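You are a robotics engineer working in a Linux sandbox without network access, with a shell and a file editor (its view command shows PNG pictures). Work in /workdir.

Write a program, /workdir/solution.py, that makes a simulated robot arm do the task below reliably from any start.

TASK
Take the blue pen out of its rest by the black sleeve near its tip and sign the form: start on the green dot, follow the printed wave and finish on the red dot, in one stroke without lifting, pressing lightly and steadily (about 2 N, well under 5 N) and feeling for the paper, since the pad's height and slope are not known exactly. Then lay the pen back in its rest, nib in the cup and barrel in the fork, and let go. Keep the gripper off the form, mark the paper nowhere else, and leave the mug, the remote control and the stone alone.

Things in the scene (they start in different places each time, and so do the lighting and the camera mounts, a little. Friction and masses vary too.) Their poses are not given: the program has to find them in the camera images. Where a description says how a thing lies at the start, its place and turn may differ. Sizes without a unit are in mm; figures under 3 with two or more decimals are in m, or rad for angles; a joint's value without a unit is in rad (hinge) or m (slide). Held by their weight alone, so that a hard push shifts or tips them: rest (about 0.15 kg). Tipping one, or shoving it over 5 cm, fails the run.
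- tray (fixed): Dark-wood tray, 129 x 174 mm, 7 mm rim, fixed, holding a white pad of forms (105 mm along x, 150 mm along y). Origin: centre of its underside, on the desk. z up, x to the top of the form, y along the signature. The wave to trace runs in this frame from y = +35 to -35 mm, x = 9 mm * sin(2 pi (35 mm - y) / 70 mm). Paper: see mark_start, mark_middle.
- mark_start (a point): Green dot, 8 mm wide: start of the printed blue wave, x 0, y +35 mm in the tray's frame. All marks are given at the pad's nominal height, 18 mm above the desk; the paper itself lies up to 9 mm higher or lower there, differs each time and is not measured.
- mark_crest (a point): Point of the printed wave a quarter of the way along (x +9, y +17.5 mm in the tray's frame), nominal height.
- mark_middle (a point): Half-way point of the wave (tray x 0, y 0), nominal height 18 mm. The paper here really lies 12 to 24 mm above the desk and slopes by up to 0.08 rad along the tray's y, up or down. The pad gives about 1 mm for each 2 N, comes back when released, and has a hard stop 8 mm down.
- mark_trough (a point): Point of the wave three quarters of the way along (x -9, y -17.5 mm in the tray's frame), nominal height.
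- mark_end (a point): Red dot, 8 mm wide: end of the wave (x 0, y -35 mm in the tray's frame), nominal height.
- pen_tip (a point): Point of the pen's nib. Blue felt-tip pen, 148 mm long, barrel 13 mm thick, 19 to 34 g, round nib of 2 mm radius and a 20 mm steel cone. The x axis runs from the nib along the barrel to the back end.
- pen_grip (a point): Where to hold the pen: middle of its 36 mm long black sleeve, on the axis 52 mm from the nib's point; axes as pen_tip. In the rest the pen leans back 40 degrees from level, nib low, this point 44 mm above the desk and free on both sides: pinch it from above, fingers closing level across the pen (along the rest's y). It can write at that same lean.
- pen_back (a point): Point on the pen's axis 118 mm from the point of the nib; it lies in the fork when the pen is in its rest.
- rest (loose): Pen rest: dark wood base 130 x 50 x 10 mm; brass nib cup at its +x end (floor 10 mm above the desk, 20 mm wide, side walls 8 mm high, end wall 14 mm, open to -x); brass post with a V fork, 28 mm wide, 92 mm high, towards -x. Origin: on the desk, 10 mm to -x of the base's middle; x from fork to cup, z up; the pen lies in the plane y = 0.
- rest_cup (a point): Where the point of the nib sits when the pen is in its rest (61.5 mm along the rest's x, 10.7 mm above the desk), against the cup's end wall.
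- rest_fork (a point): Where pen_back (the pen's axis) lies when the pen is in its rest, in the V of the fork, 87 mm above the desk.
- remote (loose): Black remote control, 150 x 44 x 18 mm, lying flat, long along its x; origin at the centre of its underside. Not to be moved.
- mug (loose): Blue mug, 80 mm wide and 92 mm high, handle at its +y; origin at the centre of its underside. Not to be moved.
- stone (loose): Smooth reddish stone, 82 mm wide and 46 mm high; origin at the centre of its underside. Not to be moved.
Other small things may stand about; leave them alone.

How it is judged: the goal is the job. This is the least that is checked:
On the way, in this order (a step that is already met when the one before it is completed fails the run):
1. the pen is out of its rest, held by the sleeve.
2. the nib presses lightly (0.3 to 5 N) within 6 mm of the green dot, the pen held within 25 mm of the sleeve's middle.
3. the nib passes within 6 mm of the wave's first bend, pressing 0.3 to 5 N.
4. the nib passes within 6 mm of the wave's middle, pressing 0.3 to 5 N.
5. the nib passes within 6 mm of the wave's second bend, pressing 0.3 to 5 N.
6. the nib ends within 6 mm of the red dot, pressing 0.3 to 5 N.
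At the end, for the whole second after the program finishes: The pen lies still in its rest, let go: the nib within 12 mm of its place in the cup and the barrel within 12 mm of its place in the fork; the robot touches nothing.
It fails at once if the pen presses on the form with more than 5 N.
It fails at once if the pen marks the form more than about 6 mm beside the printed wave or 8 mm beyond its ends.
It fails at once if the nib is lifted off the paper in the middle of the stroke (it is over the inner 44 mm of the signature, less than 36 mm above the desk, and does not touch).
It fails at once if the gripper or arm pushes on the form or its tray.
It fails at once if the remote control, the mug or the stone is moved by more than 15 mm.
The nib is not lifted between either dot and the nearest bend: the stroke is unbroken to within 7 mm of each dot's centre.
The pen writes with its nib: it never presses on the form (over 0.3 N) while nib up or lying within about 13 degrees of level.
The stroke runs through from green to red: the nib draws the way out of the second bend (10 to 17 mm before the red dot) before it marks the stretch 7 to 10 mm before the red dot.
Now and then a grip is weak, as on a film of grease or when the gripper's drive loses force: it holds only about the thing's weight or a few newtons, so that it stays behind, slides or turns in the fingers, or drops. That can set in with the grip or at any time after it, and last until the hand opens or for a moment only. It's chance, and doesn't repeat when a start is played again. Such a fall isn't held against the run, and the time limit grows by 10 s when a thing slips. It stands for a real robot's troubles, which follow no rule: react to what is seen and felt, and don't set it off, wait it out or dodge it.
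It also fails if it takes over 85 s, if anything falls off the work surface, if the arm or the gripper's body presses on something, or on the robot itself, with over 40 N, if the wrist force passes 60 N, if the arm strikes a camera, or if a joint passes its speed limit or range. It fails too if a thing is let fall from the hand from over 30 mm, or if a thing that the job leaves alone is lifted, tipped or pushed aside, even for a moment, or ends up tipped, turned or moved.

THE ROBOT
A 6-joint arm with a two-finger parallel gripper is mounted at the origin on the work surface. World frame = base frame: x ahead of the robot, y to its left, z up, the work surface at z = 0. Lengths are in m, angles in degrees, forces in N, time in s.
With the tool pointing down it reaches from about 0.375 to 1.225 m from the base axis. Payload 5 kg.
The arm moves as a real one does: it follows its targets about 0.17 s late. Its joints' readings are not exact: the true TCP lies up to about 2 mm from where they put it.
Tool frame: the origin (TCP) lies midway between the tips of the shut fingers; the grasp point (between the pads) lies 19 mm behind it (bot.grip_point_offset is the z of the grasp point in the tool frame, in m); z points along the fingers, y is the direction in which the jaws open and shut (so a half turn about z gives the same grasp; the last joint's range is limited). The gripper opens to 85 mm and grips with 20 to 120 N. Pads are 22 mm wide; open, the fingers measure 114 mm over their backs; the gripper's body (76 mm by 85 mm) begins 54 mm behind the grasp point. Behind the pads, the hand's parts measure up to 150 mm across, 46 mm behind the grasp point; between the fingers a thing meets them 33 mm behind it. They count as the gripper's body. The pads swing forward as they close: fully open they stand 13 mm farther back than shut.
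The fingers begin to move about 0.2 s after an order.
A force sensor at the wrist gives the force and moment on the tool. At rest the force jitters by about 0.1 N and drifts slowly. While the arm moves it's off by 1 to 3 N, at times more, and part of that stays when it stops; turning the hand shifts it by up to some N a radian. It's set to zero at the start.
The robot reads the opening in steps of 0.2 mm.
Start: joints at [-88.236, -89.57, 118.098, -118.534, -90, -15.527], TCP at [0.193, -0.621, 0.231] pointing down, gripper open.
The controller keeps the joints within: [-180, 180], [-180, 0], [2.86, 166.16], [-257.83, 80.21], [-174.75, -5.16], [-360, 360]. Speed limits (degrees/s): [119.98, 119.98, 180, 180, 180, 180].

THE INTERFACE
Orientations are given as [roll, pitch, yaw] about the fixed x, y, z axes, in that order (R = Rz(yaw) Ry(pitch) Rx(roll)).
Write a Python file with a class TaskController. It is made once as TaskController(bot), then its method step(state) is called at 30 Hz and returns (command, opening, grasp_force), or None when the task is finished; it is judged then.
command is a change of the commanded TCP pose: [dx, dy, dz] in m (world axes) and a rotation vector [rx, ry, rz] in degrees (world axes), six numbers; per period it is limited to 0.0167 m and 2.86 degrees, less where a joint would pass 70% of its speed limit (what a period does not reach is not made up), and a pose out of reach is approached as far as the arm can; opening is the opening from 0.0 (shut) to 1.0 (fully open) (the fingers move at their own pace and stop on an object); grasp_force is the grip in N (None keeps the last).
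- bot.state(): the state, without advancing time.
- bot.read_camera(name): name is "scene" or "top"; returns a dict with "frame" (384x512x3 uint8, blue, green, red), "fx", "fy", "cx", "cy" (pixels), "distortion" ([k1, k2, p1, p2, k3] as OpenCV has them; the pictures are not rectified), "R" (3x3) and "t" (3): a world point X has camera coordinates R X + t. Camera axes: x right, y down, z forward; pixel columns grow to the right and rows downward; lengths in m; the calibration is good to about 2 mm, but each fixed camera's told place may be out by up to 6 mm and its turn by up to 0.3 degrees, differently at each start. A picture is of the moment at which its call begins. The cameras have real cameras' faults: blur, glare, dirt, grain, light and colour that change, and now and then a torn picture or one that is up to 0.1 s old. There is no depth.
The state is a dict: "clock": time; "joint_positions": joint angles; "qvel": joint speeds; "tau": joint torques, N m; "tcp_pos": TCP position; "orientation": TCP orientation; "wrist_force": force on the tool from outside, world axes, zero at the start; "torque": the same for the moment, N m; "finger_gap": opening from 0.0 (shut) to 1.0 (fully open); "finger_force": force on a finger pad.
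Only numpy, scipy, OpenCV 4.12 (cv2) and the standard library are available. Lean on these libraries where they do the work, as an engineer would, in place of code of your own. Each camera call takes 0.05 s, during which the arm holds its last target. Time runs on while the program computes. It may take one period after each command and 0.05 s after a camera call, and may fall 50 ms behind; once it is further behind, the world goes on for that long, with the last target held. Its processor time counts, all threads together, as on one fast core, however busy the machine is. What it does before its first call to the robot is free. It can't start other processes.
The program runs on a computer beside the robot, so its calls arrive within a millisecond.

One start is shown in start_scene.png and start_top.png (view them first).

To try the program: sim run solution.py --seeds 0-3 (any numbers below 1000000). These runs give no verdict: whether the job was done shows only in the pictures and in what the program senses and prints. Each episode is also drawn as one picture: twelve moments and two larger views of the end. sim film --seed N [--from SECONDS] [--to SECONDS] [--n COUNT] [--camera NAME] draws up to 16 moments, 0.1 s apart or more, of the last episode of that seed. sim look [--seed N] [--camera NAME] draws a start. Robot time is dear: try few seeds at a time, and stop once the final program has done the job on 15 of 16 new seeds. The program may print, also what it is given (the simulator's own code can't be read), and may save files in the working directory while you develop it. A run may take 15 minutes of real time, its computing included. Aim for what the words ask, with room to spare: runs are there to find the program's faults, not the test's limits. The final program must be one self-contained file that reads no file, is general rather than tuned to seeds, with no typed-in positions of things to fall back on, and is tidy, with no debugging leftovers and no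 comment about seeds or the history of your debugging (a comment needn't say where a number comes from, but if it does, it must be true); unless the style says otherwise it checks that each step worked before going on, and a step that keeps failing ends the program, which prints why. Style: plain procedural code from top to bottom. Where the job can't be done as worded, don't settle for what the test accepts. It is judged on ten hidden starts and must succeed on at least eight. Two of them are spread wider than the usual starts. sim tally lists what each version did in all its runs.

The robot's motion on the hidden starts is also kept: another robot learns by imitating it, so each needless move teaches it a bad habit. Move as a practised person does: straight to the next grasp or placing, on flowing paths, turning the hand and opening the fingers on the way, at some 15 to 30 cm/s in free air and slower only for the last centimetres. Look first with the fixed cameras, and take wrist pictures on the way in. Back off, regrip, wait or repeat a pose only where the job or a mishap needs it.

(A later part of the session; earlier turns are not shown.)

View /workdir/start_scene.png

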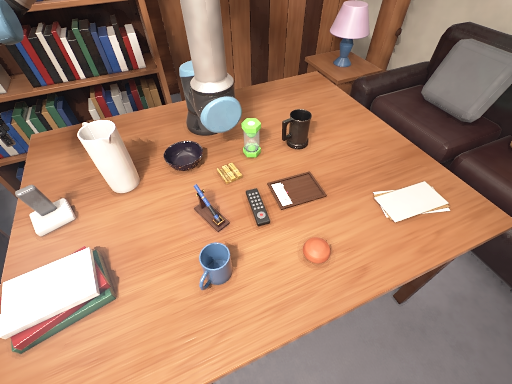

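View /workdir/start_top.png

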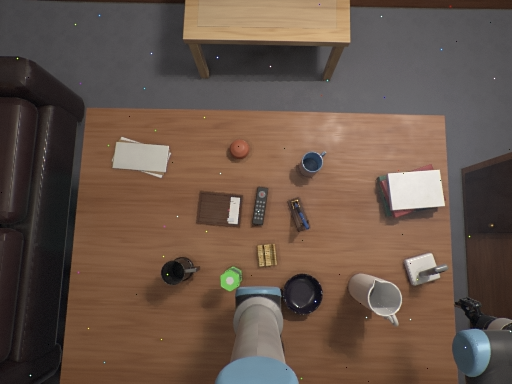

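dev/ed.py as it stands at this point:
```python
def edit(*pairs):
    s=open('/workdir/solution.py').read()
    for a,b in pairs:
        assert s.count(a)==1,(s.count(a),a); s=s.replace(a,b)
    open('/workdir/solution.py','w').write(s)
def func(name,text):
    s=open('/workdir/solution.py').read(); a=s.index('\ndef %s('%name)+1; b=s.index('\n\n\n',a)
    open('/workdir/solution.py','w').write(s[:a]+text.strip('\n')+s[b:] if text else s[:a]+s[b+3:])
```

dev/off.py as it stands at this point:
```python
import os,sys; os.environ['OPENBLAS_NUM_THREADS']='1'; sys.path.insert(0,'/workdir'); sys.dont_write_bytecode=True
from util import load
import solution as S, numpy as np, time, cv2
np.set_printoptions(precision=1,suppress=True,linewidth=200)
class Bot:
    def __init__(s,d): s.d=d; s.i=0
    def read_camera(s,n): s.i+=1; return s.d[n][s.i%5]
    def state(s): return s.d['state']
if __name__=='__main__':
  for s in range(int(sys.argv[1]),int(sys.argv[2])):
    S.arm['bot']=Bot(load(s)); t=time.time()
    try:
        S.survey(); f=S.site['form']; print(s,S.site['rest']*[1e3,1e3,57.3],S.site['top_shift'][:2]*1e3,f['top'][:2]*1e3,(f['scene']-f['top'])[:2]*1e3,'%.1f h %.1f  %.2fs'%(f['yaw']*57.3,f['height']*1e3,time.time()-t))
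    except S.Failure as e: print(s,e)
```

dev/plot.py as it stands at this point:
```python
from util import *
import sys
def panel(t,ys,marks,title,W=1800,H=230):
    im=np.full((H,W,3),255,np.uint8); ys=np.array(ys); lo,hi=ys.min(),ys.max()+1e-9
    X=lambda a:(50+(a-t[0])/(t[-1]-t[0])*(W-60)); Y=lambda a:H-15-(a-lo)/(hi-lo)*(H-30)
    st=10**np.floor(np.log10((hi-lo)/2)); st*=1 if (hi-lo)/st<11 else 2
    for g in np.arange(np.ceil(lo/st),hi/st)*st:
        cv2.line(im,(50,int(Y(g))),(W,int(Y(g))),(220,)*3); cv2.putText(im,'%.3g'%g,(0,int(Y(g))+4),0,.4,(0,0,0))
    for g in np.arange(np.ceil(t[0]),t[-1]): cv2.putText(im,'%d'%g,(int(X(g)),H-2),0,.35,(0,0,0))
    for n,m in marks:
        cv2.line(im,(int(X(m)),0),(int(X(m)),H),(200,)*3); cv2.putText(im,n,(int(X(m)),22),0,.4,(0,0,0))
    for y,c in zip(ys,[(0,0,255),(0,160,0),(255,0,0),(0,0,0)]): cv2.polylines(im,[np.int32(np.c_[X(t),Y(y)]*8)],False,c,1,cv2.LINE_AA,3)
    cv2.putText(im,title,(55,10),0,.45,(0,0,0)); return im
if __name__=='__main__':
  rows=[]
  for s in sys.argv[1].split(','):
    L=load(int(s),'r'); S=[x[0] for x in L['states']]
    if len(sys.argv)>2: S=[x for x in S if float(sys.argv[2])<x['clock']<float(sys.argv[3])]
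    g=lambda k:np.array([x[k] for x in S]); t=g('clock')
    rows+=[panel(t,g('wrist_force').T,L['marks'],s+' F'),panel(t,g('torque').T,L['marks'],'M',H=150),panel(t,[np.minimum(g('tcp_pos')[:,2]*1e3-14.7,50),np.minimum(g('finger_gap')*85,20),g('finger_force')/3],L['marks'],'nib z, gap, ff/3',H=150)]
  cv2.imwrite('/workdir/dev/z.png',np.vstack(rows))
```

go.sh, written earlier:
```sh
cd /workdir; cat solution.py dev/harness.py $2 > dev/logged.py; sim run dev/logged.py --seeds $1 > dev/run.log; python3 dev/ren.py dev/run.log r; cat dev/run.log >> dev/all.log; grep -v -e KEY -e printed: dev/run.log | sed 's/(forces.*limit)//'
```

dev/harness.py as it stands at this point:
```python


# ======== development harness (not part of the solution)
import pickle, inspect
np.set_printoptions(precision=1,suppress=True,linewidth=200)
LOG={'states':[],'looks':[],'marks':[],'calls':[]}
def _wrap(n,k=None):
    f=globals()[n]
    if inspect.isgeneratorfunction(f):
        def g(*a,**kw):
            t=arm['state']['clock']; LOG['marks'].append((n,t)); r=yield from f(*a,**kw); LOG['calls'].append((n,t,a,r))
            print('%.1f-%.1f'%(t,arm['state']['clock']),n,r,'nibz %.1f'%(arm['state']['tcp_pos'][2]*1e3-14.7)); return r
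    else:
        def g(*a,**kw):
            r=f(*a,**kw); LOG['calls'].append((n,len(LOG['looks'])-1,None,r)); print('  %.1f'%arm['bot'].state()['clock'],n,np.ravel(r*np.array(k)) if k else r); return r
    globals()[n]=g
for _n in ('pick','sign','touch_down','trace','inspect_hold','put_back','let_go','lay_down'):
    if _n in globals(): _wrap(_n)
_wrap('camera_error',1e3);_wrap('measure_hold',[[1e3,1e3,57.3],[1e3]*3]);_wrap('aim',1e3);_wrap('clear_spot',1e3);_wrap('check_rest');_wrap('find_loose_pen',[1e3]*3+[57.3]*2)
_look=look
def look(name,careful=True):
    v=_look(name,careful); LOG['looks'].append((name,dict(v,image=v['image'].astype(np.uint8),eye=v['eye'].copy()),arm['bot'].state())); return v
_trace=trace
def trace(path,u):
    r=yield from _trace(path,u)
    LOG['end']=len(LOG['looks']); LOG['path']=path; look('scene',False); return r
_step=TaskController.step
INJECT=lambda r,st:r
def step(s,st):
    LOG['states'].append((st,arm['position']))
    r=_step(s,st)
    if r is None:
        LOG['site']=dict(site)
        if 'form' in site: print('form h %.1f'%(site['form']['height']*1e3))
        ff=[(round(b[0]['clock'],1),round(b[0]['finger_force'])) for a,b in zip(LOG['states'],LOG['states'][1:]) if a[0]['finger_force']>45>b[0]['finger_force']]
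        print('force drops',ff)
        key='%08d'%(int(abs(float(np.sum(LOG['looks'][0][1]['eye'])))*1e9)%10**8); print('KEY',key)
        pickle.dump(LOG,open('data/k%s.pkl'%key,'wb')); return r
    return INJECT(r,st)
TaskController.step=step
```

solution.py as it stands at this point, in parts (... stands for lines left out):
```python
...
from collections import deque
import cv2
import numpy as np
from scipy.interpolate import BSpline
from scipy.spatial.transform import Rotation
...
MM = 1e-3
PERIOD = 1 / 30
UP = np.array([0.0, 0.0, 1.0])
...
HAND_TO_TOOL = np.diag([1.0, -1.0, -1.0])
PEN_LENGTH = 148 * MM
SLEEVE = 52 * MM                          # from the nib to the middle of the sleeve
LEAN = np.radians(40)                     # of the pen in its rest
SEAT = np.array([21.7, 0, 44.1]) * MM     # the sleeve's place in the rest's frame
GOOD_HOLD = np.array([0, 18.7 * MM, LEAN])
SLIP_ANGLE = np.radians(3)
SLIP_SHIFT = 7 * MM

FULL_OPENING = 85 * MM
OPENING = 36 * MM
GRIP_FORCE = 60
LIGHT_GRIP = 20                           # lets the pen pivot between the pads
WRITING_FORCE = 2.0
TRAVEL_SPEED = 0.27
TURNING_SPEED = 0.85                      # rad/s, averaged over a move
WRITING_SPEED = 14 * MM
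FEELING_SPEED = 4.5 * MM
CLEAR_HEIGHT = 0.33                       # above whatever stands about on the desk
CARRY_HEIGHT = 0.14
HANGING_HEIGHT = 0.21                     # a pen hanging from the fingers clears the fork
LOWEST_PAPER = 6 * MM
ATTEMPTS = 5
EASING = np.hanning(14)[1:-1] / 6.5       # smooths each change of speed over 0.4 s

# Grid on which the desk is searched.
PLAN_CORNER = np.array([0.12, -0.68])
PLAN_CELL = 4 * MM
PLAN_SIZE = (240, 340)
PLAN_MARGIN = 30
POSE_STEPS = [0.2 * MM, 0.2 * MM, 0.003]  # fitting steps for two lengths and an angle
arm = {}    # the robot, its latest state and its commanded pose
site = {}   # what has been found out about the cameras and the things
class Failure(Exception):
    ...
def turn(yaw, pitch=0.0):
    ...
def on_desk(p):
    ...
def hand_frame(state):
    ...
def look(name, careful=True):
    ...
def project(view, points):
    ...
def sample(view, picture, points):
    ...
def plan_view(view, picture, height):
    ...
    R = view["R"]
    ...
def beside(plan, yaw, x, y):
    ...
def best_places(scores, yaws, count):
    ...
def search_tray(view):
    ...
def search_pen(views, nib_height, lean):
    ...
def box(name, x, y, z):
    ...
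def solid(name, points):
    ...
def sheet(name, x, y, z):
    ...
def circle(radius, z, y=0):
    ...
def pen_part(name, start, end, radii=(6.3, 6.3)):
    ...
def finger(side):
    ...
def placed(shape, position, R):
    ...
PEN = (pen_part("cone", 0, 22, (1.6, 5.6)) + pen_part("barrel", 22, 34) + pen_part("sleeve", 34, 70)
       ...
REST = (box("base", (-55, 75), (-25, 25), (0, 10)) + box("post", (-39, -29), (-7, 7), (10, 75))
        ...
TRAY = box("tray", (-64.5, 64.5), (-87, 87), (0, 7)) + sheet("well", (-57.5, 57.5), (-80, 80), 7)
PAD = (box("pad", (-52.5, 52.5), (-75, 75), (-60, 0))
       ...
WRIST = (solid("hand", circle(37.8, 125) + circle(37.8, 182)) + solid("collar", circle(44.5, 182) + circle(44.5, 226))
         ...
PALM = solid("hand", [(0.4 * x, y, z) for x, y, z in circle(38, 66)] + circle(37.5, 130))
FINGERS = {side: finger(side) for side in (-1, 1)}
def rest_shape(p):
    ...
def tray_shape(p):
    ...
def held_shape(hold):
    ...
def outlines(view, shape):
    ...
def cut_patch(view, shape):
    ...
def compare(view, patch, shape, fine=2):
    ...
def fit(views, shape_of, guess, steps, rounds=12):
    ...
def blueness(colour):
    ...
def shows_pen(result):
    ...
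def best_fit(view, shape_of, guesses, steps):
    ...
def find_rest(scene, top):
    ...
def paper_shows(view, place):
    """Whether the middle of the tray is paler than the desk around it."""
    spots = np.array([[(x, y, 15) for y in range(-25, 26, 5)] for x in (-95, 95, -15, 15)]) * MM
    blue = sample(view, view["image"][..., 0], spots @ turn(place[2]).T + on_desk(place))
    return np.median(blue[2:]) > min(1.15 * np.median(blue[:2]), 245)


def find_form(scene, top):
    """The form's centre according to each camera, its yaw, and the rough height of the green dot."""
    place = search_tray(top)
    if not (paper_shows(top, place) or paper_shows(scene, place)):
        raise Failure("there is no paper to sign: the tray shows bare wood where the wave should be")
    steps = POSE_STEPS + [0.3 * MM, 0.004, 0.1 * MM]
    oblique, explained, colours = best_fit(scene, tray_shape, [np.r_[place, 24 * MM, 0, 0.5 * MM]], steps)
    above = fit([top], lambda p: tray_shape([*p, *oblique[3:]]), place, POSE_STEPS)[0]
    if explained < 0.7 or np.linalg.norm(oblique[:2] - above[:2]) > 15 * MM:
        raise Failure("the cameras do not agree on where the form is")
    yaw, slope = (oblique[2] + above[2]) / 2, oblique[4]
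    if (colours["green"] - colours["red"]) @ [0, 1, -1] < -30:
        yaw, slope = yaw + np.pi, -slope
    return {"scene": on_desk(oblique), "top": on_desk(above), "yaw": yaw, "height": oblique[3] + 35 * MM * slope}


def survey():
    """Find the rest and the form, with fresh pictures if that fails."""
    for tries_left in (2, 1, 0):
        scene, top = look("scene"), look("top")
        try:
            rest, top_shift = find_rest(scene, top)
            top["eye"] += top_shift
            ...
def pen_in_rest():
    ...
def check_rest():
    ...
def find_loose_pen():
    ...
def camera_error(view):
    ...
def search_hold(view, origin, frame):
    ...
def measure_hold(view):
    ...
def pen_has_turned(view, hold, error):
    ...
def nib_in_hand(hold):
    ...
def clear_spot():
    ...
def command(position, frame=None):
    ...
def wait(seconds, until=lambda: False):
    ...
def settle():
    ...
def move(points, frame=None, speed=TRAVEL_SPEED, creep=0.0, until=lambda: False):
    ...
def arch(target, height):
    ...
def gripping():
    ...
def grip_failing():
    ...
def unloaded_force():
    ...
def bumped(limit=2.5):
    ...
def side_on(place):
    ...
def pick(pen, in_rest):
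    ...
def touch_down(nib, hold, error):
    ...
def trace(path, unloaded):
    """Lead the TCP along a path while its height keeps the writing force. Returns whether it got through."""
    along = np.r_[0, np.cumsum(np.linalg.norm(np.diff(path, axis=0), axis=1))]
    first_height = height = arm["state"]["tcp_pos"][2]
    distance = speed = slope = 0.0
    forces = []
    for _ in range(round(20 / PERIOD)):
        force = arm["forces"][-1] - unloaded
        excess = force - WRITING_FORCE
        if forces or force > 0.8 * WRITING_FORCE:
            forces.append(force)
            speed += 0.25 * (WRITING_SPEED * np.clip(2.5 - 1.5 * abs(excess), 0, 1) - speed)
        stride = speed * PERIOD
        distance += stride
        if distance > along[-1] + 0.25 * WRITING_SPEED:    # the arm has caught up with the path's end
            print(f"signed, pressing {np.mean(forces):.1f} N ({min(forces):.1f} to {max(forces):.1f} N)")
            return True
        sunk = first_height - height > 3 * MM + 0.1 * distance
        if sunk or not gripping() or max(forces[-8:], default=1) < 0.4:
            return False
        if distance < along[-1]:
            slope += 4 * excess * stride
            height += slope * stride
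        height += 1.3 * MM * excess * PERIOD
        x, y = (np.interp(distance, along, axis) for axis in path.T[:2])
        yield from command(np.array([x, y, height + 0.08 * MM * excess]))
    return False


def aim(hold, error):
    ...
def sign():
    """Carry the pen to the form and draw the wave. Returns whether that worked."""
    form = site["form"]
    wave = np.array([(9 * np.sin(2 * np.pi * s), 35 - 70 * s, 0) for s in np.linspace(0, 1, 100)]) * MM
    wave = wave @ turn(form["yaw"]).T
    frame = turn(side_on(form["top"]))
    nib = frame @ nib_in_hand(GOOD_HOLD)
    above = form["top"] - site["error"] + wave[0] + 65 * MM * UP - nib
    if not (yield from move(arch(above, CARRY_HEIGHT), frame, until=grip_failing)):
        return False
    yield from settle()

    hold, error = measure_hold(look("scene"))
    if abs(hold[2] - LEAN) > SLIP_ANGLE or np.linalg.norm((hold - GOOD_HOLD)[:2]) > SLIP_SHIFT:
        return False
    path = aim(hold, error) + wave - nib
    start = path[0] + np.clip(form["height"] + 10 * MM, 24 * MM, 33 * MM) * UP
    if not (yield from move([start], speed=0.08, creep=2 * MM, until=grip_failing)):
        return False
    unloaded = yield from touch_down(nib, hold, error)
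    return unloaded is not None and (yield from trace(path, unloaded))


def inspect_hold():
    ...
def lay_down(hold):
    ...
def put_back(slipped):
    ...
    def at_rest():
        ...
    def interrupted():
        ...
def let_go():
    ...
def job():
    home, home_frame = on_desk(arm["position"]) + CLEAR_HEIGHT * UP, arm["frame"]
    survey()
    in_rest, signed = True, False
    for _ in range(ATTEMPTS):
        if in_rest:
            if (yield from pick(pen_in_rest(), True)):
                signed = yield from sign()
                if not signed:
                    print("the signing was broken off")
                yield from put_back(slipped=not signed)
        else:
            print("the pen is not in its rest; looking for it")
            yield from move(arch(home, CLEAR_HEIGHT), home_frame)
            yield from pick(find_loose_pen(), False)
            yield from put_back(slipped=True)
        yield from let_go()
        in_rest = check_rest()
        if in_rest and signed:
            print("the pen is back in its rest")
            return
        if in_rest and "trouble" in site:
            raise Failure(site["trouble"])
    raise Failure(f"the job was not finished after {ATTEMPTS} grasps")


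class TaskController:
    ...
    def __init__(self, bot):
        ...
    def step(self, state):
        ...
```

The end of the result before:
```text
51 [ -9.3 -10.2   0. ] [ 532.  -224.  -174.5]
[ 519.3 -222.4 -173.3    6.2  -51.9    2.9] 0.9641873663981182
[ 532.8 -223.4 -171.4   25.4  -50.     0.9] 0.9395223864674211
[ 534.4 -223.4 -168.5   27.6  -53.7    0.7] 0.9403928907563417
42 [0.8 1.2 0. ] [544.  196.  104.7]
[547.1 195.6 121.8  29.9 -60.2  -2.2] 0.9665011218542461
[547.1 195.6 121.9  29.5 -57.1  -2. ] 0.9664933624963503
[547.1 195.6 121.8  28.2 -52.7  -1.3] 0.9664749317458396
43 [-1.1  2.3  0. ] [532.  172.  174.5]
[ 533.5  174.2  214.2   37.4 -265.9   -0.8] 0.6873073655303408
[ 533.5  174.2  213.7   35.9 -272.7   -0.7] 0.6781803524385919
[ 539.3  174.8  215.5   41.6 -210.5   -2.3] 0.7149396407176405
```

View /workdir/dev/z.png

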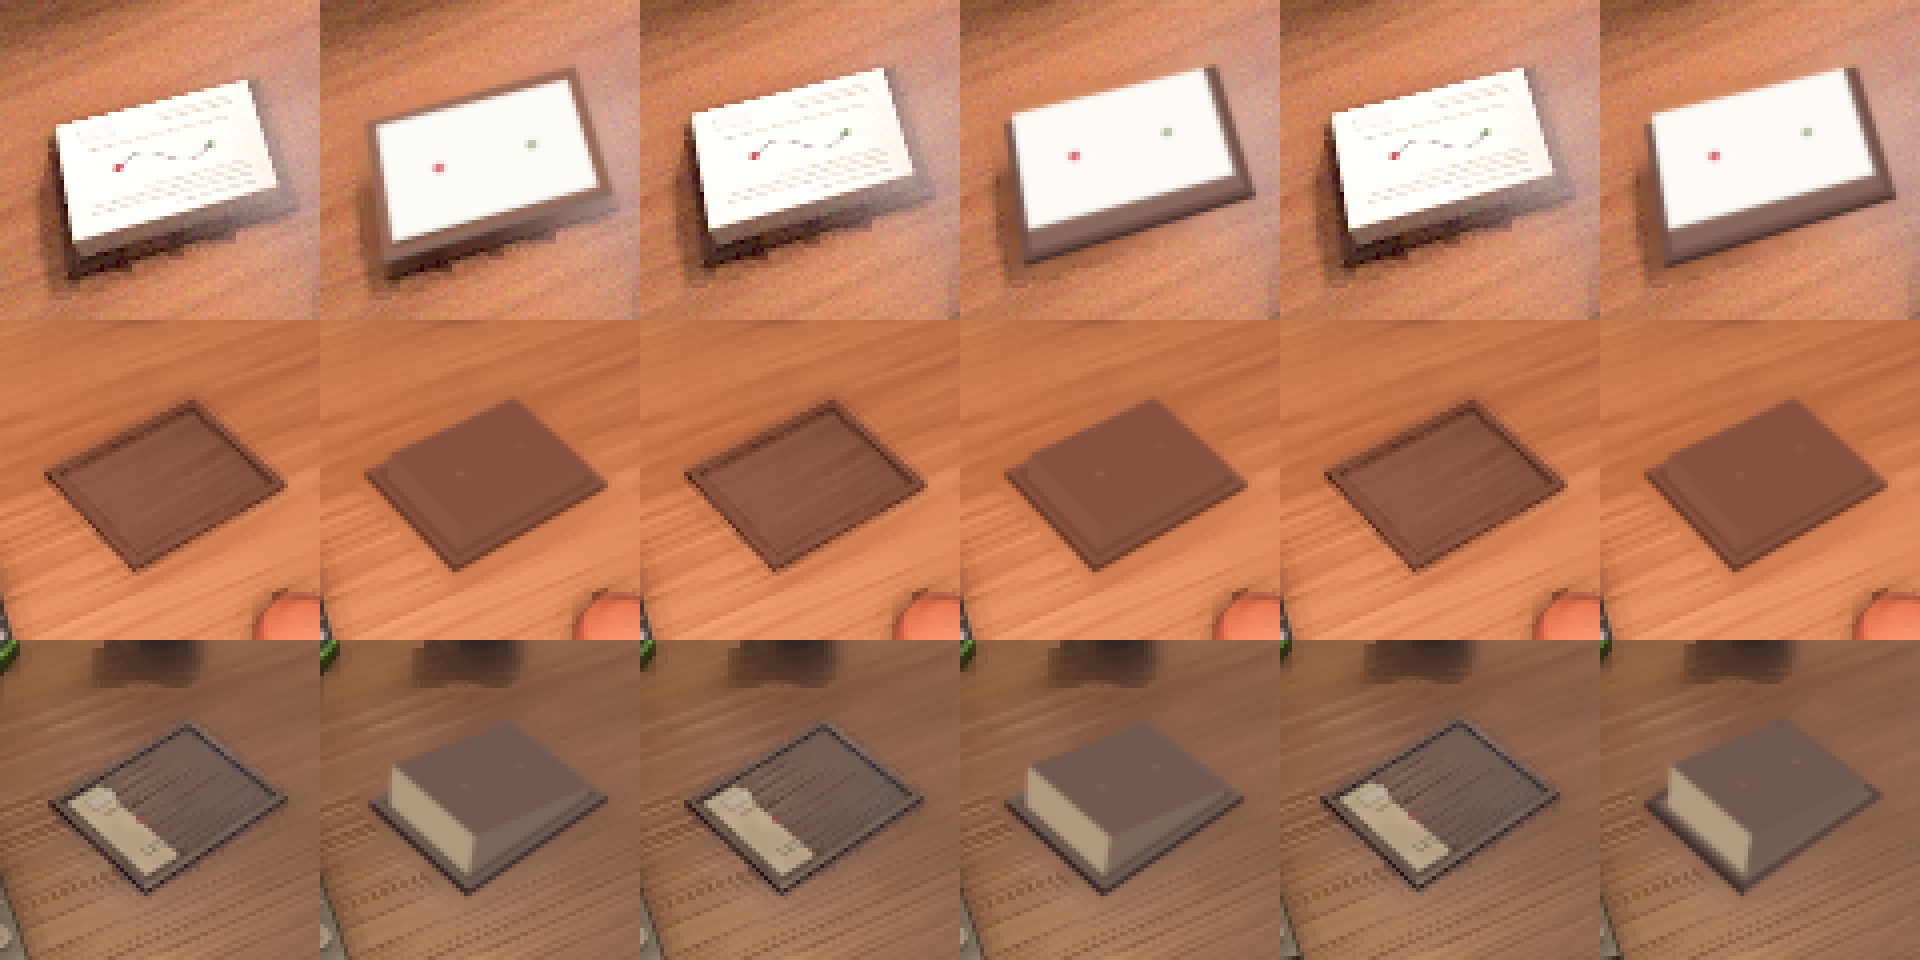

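```bash
cd /workdir/dev; python3 - <<'E'
from ed import *
func('best_fit','''
def best_fit(view, shape_of, guesses, steps, merit=lambda result: result[1]):
    """The best of several fits, started at each guess and a little before and behind it."""
    results = []
    for guess in guesses:
        ahead = np.r_[np.cos(guess[2]), np.sin(guess[2]), np.zeros(len(guess) - 2)]
        results += [fit([view], shape_of, guess + d * MM * ahead, steps) for d in (-7, 0, 7)]
    return max(results, key=merit)
''')
func('find_form','''
def find_form(scene, top):
    """The form's centre according to each camera, and its yaw."""
    place = search_tray(top)
    if not (paper_shows(top, place) or paper_shows(scene, place)):
        raise Failure("there is no paper to sign: the tray shows bare wood where the wave should be")
    pad = [24 * MM, 0, 0.5 * MM]
    above = fit([top], lambda p: tray_shape([*p, *pad]), place, POSE_STEPS)[0]
    # Seen obliquely, a higher pad looks like a farther one; the view from above decides between them.
    oblique, explained, colours = best_fit(
        scene, tray_shape, [np.r_[above, pad]], POSE_STEPS + [0.3 * MM, 0.004, 0.1 * MM],
        merit=lambda result: result[1] - (np.linalg.norm(result[0][:2] - above[:2]) / (40 * MM)) ** 2)
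    above = fit([top], lambda p: tray_shape([*p, *oblique[3:]]), above, POSE_STEPS)[0]
    if explained < 0.7 or np.linalg.norm(oblique[:2] - above[:2]) > 12 * MM:
        raise Failure("the cameras do not agree on where the form is")
    dots_swapped = (colours["green"] - colours["red"]) @ [0, 1, -1] < -30
    return {"scene": on_desk(oblique), "top": on_desk(above), "yaw": (oblique[2] + above[2]) / 2 + np.pi * dots_swapped}
''')
edit(('np.clip(form["height"] + 10 * MM, 24 * MM, 33 * MM)','ABOVE_PAPER'),("LOWEST_PAPER = 6 * MM","ABOVE_PAPER = 33 * MM                     # the nib feels for the paper from here ...\nLOWEST_PAPER = 6 * MM                     # ... down to here"))
h=open('harness.py').read().replace("        if 'form' in site: print('form h %.1f'%(site['form']['height']*1e3))\n","        if 'form' in site: print('scene-top',(site['form']['scene']-site['form']['top'])[:2]*1e3)\n");open('harness.py','w').write(h)
E
cd ..; cat > dev/probe.py <<'E'

paper_shows=lambda v,p:True
def find_form(scene,top):
    p=search_tray(top); return {'scene':on_desk(p),'top':on_desk(p),'yaw':p[2]}
def sign():
    f=site['form']; F=turn(f['yaw']); nib=F@nib_in_hand(GOOD_HOLD)
    for i,y in enumerate((60,35,-25,-52,-66)):
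        p=f['top']-site['error']+F@[0,y*MM,0]-nib+.010*UP
        yield from move(arch(p,.14) if i==0 else [on_desk(arm['position'])+(p[2]+.004)*UP]*2+[p],F,speed=.27 if i==0 else .06); yield from wait(1.0)
        z0=np.mean(list(arm['forces'])[-12:]); D=[]
        while arm['forces'][-1]-z0<2.2 and arm['position'][2]+nib[2]>0:
            yield from command(arm['position']-.002*PERIOD*UP); D.append(((arm['state']['tcp_pos']+nib)[2]*1e3,arm['forces'][-1]-z0))
        D=np.array(D); D=D[np.nonzero(D[:,1]<.3)[0][-1]:]; k,b=np.polyfit(D[:,0],D[:,1],1); print('y',y,'surface %.1f mm, %.1f N/mm'%(-b/k,-k))
    return True
E
bash dev/go.sh 43 dev/probe.py
cat > dev/off2.py <<'E'
from off import *
import glob,re
D=[]
for f in sorted(glob.glob('/workdir/data/[sr]*.pkl')):
    p,s=re.search(r'([sr])(\d+)',f.split('/')[-1]).groups(); s=int(s)
    if p=='r' and s<36: continue
    d=load(s,p)
    if p=='s': S.arm['bot']=Bot(d); sc,top=S.look('scene'),S.look('top')
    else: sc,top=[dict(l[1],image=l[1]['image'].astype(np.float32)) for l in d['looks'][:2]]
    try:
        r,sh=S.find_rest(sc,top); top['eye']=top['eye']+sh; fo=S.find_form(sc,top); D.append((fo['scene']-fo['top'])[:2]*1e3)
        if np.linalg.norm(D[-1])>3.5 or s==51: print(s,D[-1])
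    except S.Failure as e: print(s,e)
print(len(D),np.mean(D,0),np.std(D,0))
E
python3 dev/off2.py
```

```text
seed 43: ran (45.5 s, 1.32 s of it while the program computed)
  peaks : {'wrist_N': 3.03, 'joint_speed': 0.41}
      4.5 camera_error [-2.7  1.7  0. ]
    0.0-5.8 pick True nibz 10.7
    y 60 surface 3.6 mm, 5.2 N/mm
    y 35 surface 3.8 mm, 4.3 N/mm
    y -25 surface 4.1 mm, 2.3 N/mm
    y -52 surface 3.6 mm, 5.5 N/mm
    y -66 surface 3.6 mm, 4.9 N/mm
      39.2 camera_error [-3.1  0.7  0. ]
      39.4 measure_hold [-2.4 17.5 39.9 -3.   0.9  0. ]
    36.4-39.1 inspect_hold [-0.   0.   0.7] nibz 195.2
    36.0-42.6 put_back None nibz 14.1
    42.6-44.0 let_go None nibz 169.4
      44.1 check_rest True
    the pen is back in its rest
    scene-top [0. 0.]
    force drops [(42.9, 0)]
seed 43 drawn, picture: /workdir/pics/film_64_43.png
1 run
40 [ 2.1 -5.2]
42 there is no paper to sign: the tray shows bare wood where the wave should be
43 there is no paper to sign: the tray shows bare wood where the wave should be
49 [-3.9  1.5]
51 [ 1.3 -0.9]
14 there is no paper to sign: the tray shows bare wood where the wave should be
16 [0.5 5.4]
18 there is no paper to sign: the tray shows bare wood where the wave should be
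20 [-1.4  3.6]
23 there is no paper to sign: the tray shows bare wood where the wave should be
26 there is no paper to sign: the tray shows bare wood where the wave should be
30 there is no paper to sign: the tray shows bare wood where the wave should be
31 [ 1.5 -3.7]
4 [-1.7  3.8]
5 [ 3.  -2.1]
8 there is no paper to sign: the tray shows bare wood where the wave should be
40 [0.2 0.6] [1.6 2. ]
```

```bash
cd /workdir; cat > dev/probe.py <<'E'

def find_form(scene,top):
    p=search_tray(top); p=fit([top],lambda p:placed(TRAY+sheet('pad',(-52.5,52.5),(-75,p[3]/MM),4),on_desk(p),turn(p[2])),np.r_[p,-.04],POSE_STEPS+[.0004])[0]; print(p*1e3)
    return {'scene':on_desk(p),'top':on_desk(p),'yaw':p[2]}
def sign():
    f=site['form']; F=turn(f['yaw']); nib=F@nib_in_hand(GOOD_HOLD)
    P=lambda x,y:f['top']-site['error']+F@[x*MM,y*MM,0]-nib
    yield from move(arch(P(25,70)+.008*UP,.14),F); yield from wait(1.0); look('scene')
    S=[s for s,_ in LOG['states'][-12:]]; z0=np.mean([s['wrist_force'][2] for s in S]); M0=np.mean([s['torque'] for s in S],0)
    z=arm['position'][2]; D=[]
    way=[(25,70)]*70+[(25,y) for y in np.arange(70,-62,-.3)]+[(x,-62) for x in np.arange(25,50,.3)]+[(x,-62) for x in np.arange(50,62,.1)]
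    for i,(x,y) in enumerate(way):
        Fz=arm['forces'][-1]-z0; z+=1.3e-3*(Fz-2)*PERIOD; M=F.T@(arm['state']['torque']-M0)
        Ft=np.hypot(M[0],M[1]+.04*Fz)/.28
        D.append((x,y,(arm['state']['tcp_pos']+nib)[2]*1e3+Fz/5,Fz,Ft))
        if i==510: look('scene')
        if Ft>3 and x>45: print('wall at',x); break
        yield from command(np.r_[P(x,y)[:2],z+.08e-3*(Fz-2)])
    D=np.array(D)
    for i in range(80,len(D),25): m=D[i:i+25].mean(0); print('x %.0f y %.0f z %.2f F %.1f mu %.2f'%(*m[:4],m[4]/m[3]))
    raise Failure('probe done')
E
bash dev/go.sh 43 dev/probe.py
cat > dev/mu.py <<'E'
from off import *
from solution import *
for s in (8,30,0,6,34,32,2,9,10,12,13,27,31,35,41,44,45,46,47,48,49,50):
    L=load(s,'r'); m=dict(L['marks']); St=[x[0] for x in L['states']]; t=np.array([x['clock'] for x in St]); a=m.get('trace',m.get('stroke')); b=m.get('touch',a)
    F=np.array([x['wrist_force'][2] for x in St]); M=np.array([x['torque'] for x in St]); z=(t>b-1)&(t<b-.3); w=((t>a+1)&(t<a+2.2))|((t>a+5.3)&(t<a+5.8))
    H=hand_frame(St[np.argmax(w)]); Fz=F[w]-F[z].mean(); Mm=(M[w]-M[z].mean(0))@H
    print(s,'z %.0f mu %.2f'%(St[np.argmax(w)]['tcp_pos'][2]*1e3-14.7,np.hypot(Mm[:,0],Mm[:,1]+.04*Fz).mean()/.28/Fz.mean()),end=' | ')
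L=load(43,'r'); u,w=project(L['looks'][0][1],L['site']['form']['top'][None])[0].astype(int)
cv2.imwrite('dev/z.png',np.hstack([cv2.resize(L['looks'][i][1]['image'][w-30:w+30,u-40:u+35],None,fx=8,fy=8,interpolation=cv2.INTER_NEAREST) for i in (0,-2,-1)]))
E
python3 dev/mu.py
```

View /workdir/dev/z.png

```text
seed 43: ran (34.13 s, 1.21 s of it while the program computed)
  peaks : {'wrist_N': 6.23, 'joint_speed': 0.25}
    [533.2 172.2 194.1 -38.6]
      4.7 camera_error [-2.6  1.7  0. ]
    0.0-5.9 pick True nibz 10.7
    wall at 58.30000000000012
    x 25 y 63 z 3.60 F 2.1 mu 0.33
    x 25 y 56 z 3.62 F 1.9 mu 0.31
    x 25 y 48 z 3.64 F 2.1 mu 0.30
    x 25 y 41 z 3.62 F 1.9 mu 0.31
    x 25 y 33 z 3.61 F 2.0 mu 0.33
    x 25 y 26 z 3.60 F 2.0 mu 0.34
    x 25 y 18 z 3.61 F 2.1 mu 0.32
    x 25 y 11 z 3.59 F 1.9 mu 0.35
    x 25 y 3 z 3.58 F 2.0 mu 0.36
    x 25 y -4 z 3.55 F 2.0 mu 0.38
    x 25 y -12 z 3.60 F 2.0 mu 0.33
    x 25 y -19 z 3.60 F 2.0 mu 0.34
    x 25 y -27 z 3.56 F 1.9 mu 0.37
    x 25 y -34 z 3.56 F 2.0 mu 0.38
    x 25 y -42 z 3.61 F 2.0 mu 0.32
    x 25 y -49 z 3.58 F 2.0 mu 0.36
    x 25 y -57 z 3.60 F 1.9 mu 0.34
    x 27 y -62 z 3.65 F 2.2 mu 0.33
    x 35 y -62 z 3.67 F 2.0 mu 0.35
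    x 42 y -62 z 3.67 F 2.0 mu 0.33
    x 49 y -62 z 3.69 F 2.0 mu 0.32
    x 52 y -62 z 3.68 F 2.0 mu 0.30
    x 55 y -62 z 3.68 F 2.0 mu 0.30
    x 57 y -62 z 3.70 F 2.2 mu 0.42
    stopped: probe done
    scene-top [0. 0.]
    force drops []
seed 43 drawn, picture: /workdir/pics/film_65_43.png
1 run
8 z 3 mu 0.41 | 30 z 1 mu 0.33 | 0 z 29 mu 0.61 | 6 z 15 mu 0.59 | 34 z 17 mu 0.72 | 32 z 21 mu 0.62 | 2 z 22 mu 0.55 | 9 z 23 mu 0.58 | 10 z 29 mu 0.50 | 12 z 23 mu 0.53 | 13 z 29 mu 0.76 | 27 z 16 mu 0.81 | 31 z 24 mu 0.53 | 35 z 29 mu 0.53 | 41 z 29 mu 0.56 | 44 z 29 mu 0.54 | 45 z 29 mu 0.44 | 46 z 29 mu 0.43 | 47 z 29 mu 0.59 | 48 z 22 mu 0.44 | 49 z 20 mu 0.57 | 50 z 29 mu 0.62 |
```

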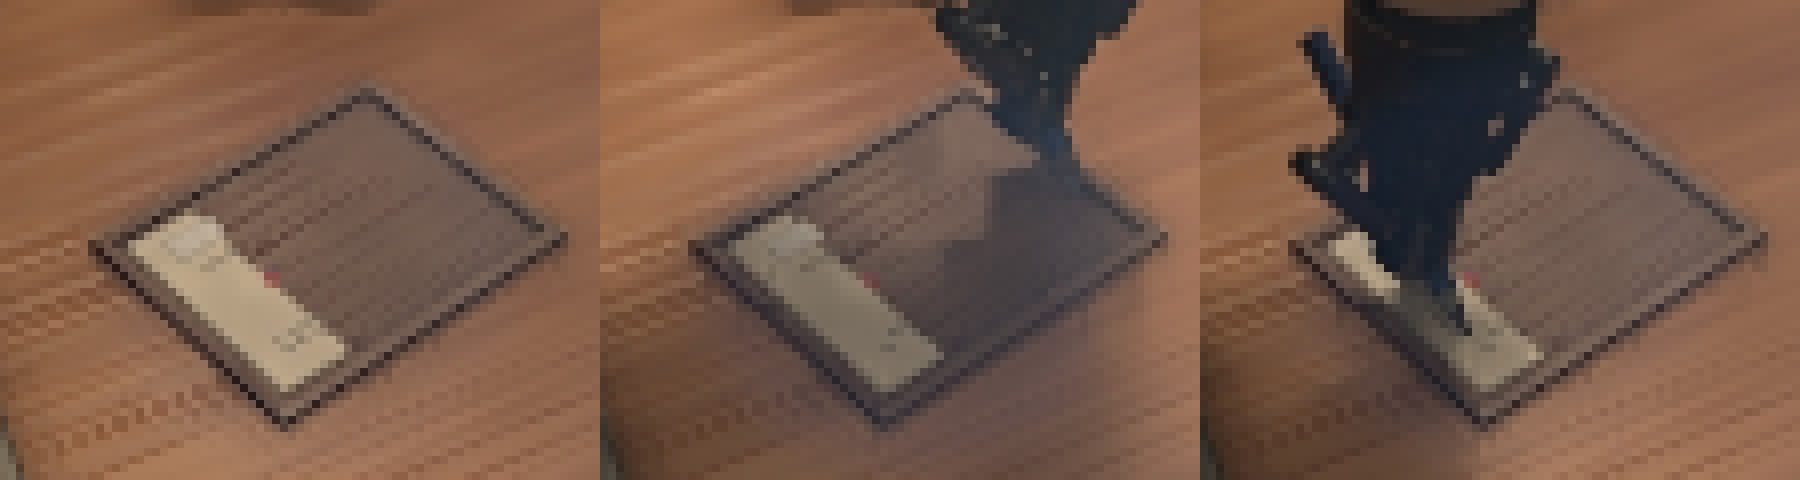

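```bash
cd /workdir/dev; python3 - <<'E'
from ed import *
edit(('''        if in_rest and signed:
            print("the pen is back in its rest")
            return
        if in_rest and "trouble" in site:
            raise Failure(site["trouble"])
''','''        if in_rest and "trouble" in site:
            raise Failure(site["trouble"])
        if in_rest and signed:
            print("the pen is back in its rest")
            return
'''),('''        excess = force - WRITING_FORCE
''','''        if force > MAX_FORCE:
            site["trouble"] = f"the nib pressed too hard ({force:.1f} N)"
            return False
        excess = force - WRITING_FORCE
'''),("WRITING_FORCE = 2.0\n","WRITING_FORCE = 2.0\nMAX_FORCE = 6.0                           # a reading too high to be sensor noise\n"))
E
cat > inj.sh <<'E'
# seed mark delay steps opening_mm
cd /workdir; cat > dev/inj.py <<X

_n=[0]
def INJECT(r,st):
    m=[t for n,t in LOG['marks'] if n=='$2']
    if m and st['clock']>m[0]+$3 and _n[0]<$4:
        _n[0]+=1; return r[0],$5/85,r[2]
    return r
X
bash dev/go.sh $1 dev/inj.py | grep -v -e camera_error -e ' aim' -e ' run$'
E
bash inj.sh 41 sign 0.9 5 13.2; bash inj.sh 44 sign 0.75 12 30; bash inj.sh 46 put_back 1.3 9 13.2;  bash inj.sh 48 sign 0.1 12 30
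```

```text
seed 41: stopped at 22.86 s: the program stopped with an error, or used up its computing time (22.86 s, 2.73 s of it while the program computed)
  peaks : {'wrist_N': 22.46, 'joint_speed': 0.34}
    Traceback (most recent call last):
      File "/workdir/dev/logged.py", line 826, in step
        r=_step(s,st)
      File "/workdir/dev/logged.py", line 792, in step
        return next(self.commands, None)
      File "/workdir/dev/logged.py", line 767, in job
        yield from put_back(slipped=True)
      File "/workdir/dev/logged.py", line 806, in g
        t=arm['state']['clock']; LOG['marks'].append((n,t)); r=yield from f(*a,**kw); LOG['calls'].append((n,t,a,r))
                                                               ^^^^^^^^^^^^^^^^^^^^^
      File "/workdir/dev/logged.py", line 726, in put_back
        yield from lay_down(hold)
      File "/workdir/dev/logged.py", line 806, in g
        t=arm['state']['clock']; LOG['marks'].append((n,t)); r=yield from f(*a,**kw); LOG['calls'].append((n,t,a,r))
                                                               ^^^^^^^^^^^^^^^^^^^^^
      File "/workdir/dev/logged.py", line 700, in lay_down
        foot = clear_spot() + turn(yaw) @ [-PEN_LENGTH / 2, 0, 6 * MM]
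               ~~~~~~~~~~^^
      File "/workdir/dev/logged.py", line 810, in g
        r=f(*a,**kw); LOG['calls'].append((n,len(LOG['looks'])-1,None,r)); print('  %.1f'%arm['bot'].state()['clock'],n,np.ravel(r*np.array(k)) if k else r); return r
      File "/workdir/dev/logged.py", line 483, in clear_spot
        plan = plan_view(site["top"], cv2.medianBlur(site["top"]["image"], 5), 0)
                         ~~~~^^^^^^^
    KeyError: 'top'
    0.0-6.5 pick True nibz 10.7
    6.5-7.7 sign False nibz 120.3
    the signing was broken off
    7.7-8.1 inspect_hold None nibz 132.4
    7.7-8.1 put_back None nibz 132.4
    8.1-9.1 let_go None nibz 172.4
      9.3 check_rest False
    the pen is not in its rest; looking for it
      14.2 find_loose_pen [505.3  74.8   8.3  18.7  -0.2]
    12.7-20.5 pick True nibz -13.4
      22.9 measure_hold [-2.7 -0.8 -5.1 -4.1  2.5  0. ]
    20.5-22.5 inspect_hold [-0.  -0.  -0.1] nibz 195.3
seed 41 drawn, picture: /workdir/pics/film_66_41.png
seed 44: ran (14.06 s, 2.62 s of it while the program computed)
  peaks : {'wrist_N': 2.01, 'joint_speed': 0.29}
    0.0-6.1 pick True nibz 10.7
    6.1-7.1 sign False nibz 115.1
    the signing was broken off
    7.1-7.5 inspect_hold None nibz 119.7
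    7.1-7.5 put_back None nibz 119.7
    7.5-8.2 let_go None nibz 172.1
      8.3 check_rest False
    the pen is not in its rest; looking for it
    stopped: the pen was lost and cannot be seen
    scene-top [-1.4  1.6]
    force drops [(7.1, 0)]
seed 44 drawn, picture: /workdir/pics/film_67_44.png
seed 46: ran (38.72 s, 3.13 s of it while the program computed)
  peaks : {'wrist_N': 25.41, 'joint_speed': 0.33}
    0.0-6.5 pick True nibz 10.7
      9.5 measure_hold [-0.  20.1 40.   3.4 -0.4  0. ]
    10.4-11.4 touch_down -0.3613888483765266 nibz 29.1
    signed, pressing 2.0 N (1.2 to 2.7 N)
    11.4-17.5 trace True nibz 28.9
    6.5-17.5 sign True nibz 28.9
    19.7-19.8 inspect_hold None nibz 131.8
    17.5-19.8 put_back None nibz 131.8
    19.8-20.9 let_go None nibz 172.7
      21.0 check_rest False
    the pen is not in its rest; looking for it
      26.0 find_loose_pen [ 659.6 -131.2    5.5   43.6    1. ]
    24.3-32.1 pick True nibz -8.1
      34.0 measure_hold [-2.7 -0.5 15.1  4.3  0.2  0. ]
    32.1-33.6 inspect_hold [-0.  -0.   0.3] nibz 195.2
    32.1-35.9 put_back None nibz 31.0
    35.9-37.2 let_go None nibz 170.9
      37.4 check_rest True
    the pen is back in its rest
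    scene-top [-0.7  1.2]
    force drops [(19.1, 0), (36.1, 1)]
seed 46 drawn, picture: /workdir/pics/film_68_46.png
seed 48: ran (31.74 s, 1.88 s of it while the program computed)
  peaks : {'wrist_N': 34.99, 'joint_speed': 0.28}
    0.0-6.4 pick True nibz 10.7
    6.4-6.8 sign False nibz 21.2
    the signing was broken off
    7.3-7.9 inspect_hold None nibz 37.5
    6.8-7.9 put_back None nibz 37.5
    7.9-9.2 let_go None nibz 169.7
      9.5 check_rest True
    9.2-12.1 pick True nibz 10.7
      15.3 measure_hold [ 1.4 17.1 40.2  2.  -3.5  0. ]
    16.1-18.7 touch_down -0.1826695820035395 nibz 22.6
    signed, pressing 1.8 N (0.9 to 2.5 N)
    18.7-25.5 trace True nibz 17.4
    12.1-25.5 sign True nibz 17.4
    25.5-28.9 put_back None nibz 13.0
    28.9-30.2 let_go None nibz 169.2
      30.4 check_rest True
    the pen is back in its rest
    scene-top [-1.8  1.4]
    force drops [(6.8, 0), (8.2, 18), (29.1, 0)]
seed 48 drawn, picture: /workdir/pics/film_69_48.png
```

```bash
cd /workdir; python3 dev/plot.py 46,48; cat > dev/a8.py <<'E'
from off import *
L=load(44,'r'); cv2.imwrite('dev/z1.png',cv2.resize(np.hstack([l[1]['image'] for l in L['looks'][-2:]]),None,fx=1.8,fy=1.8))
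E
python3 dev/a8.py
```

View /workdir/dev/z.png

View /workdir/dev/z1.png

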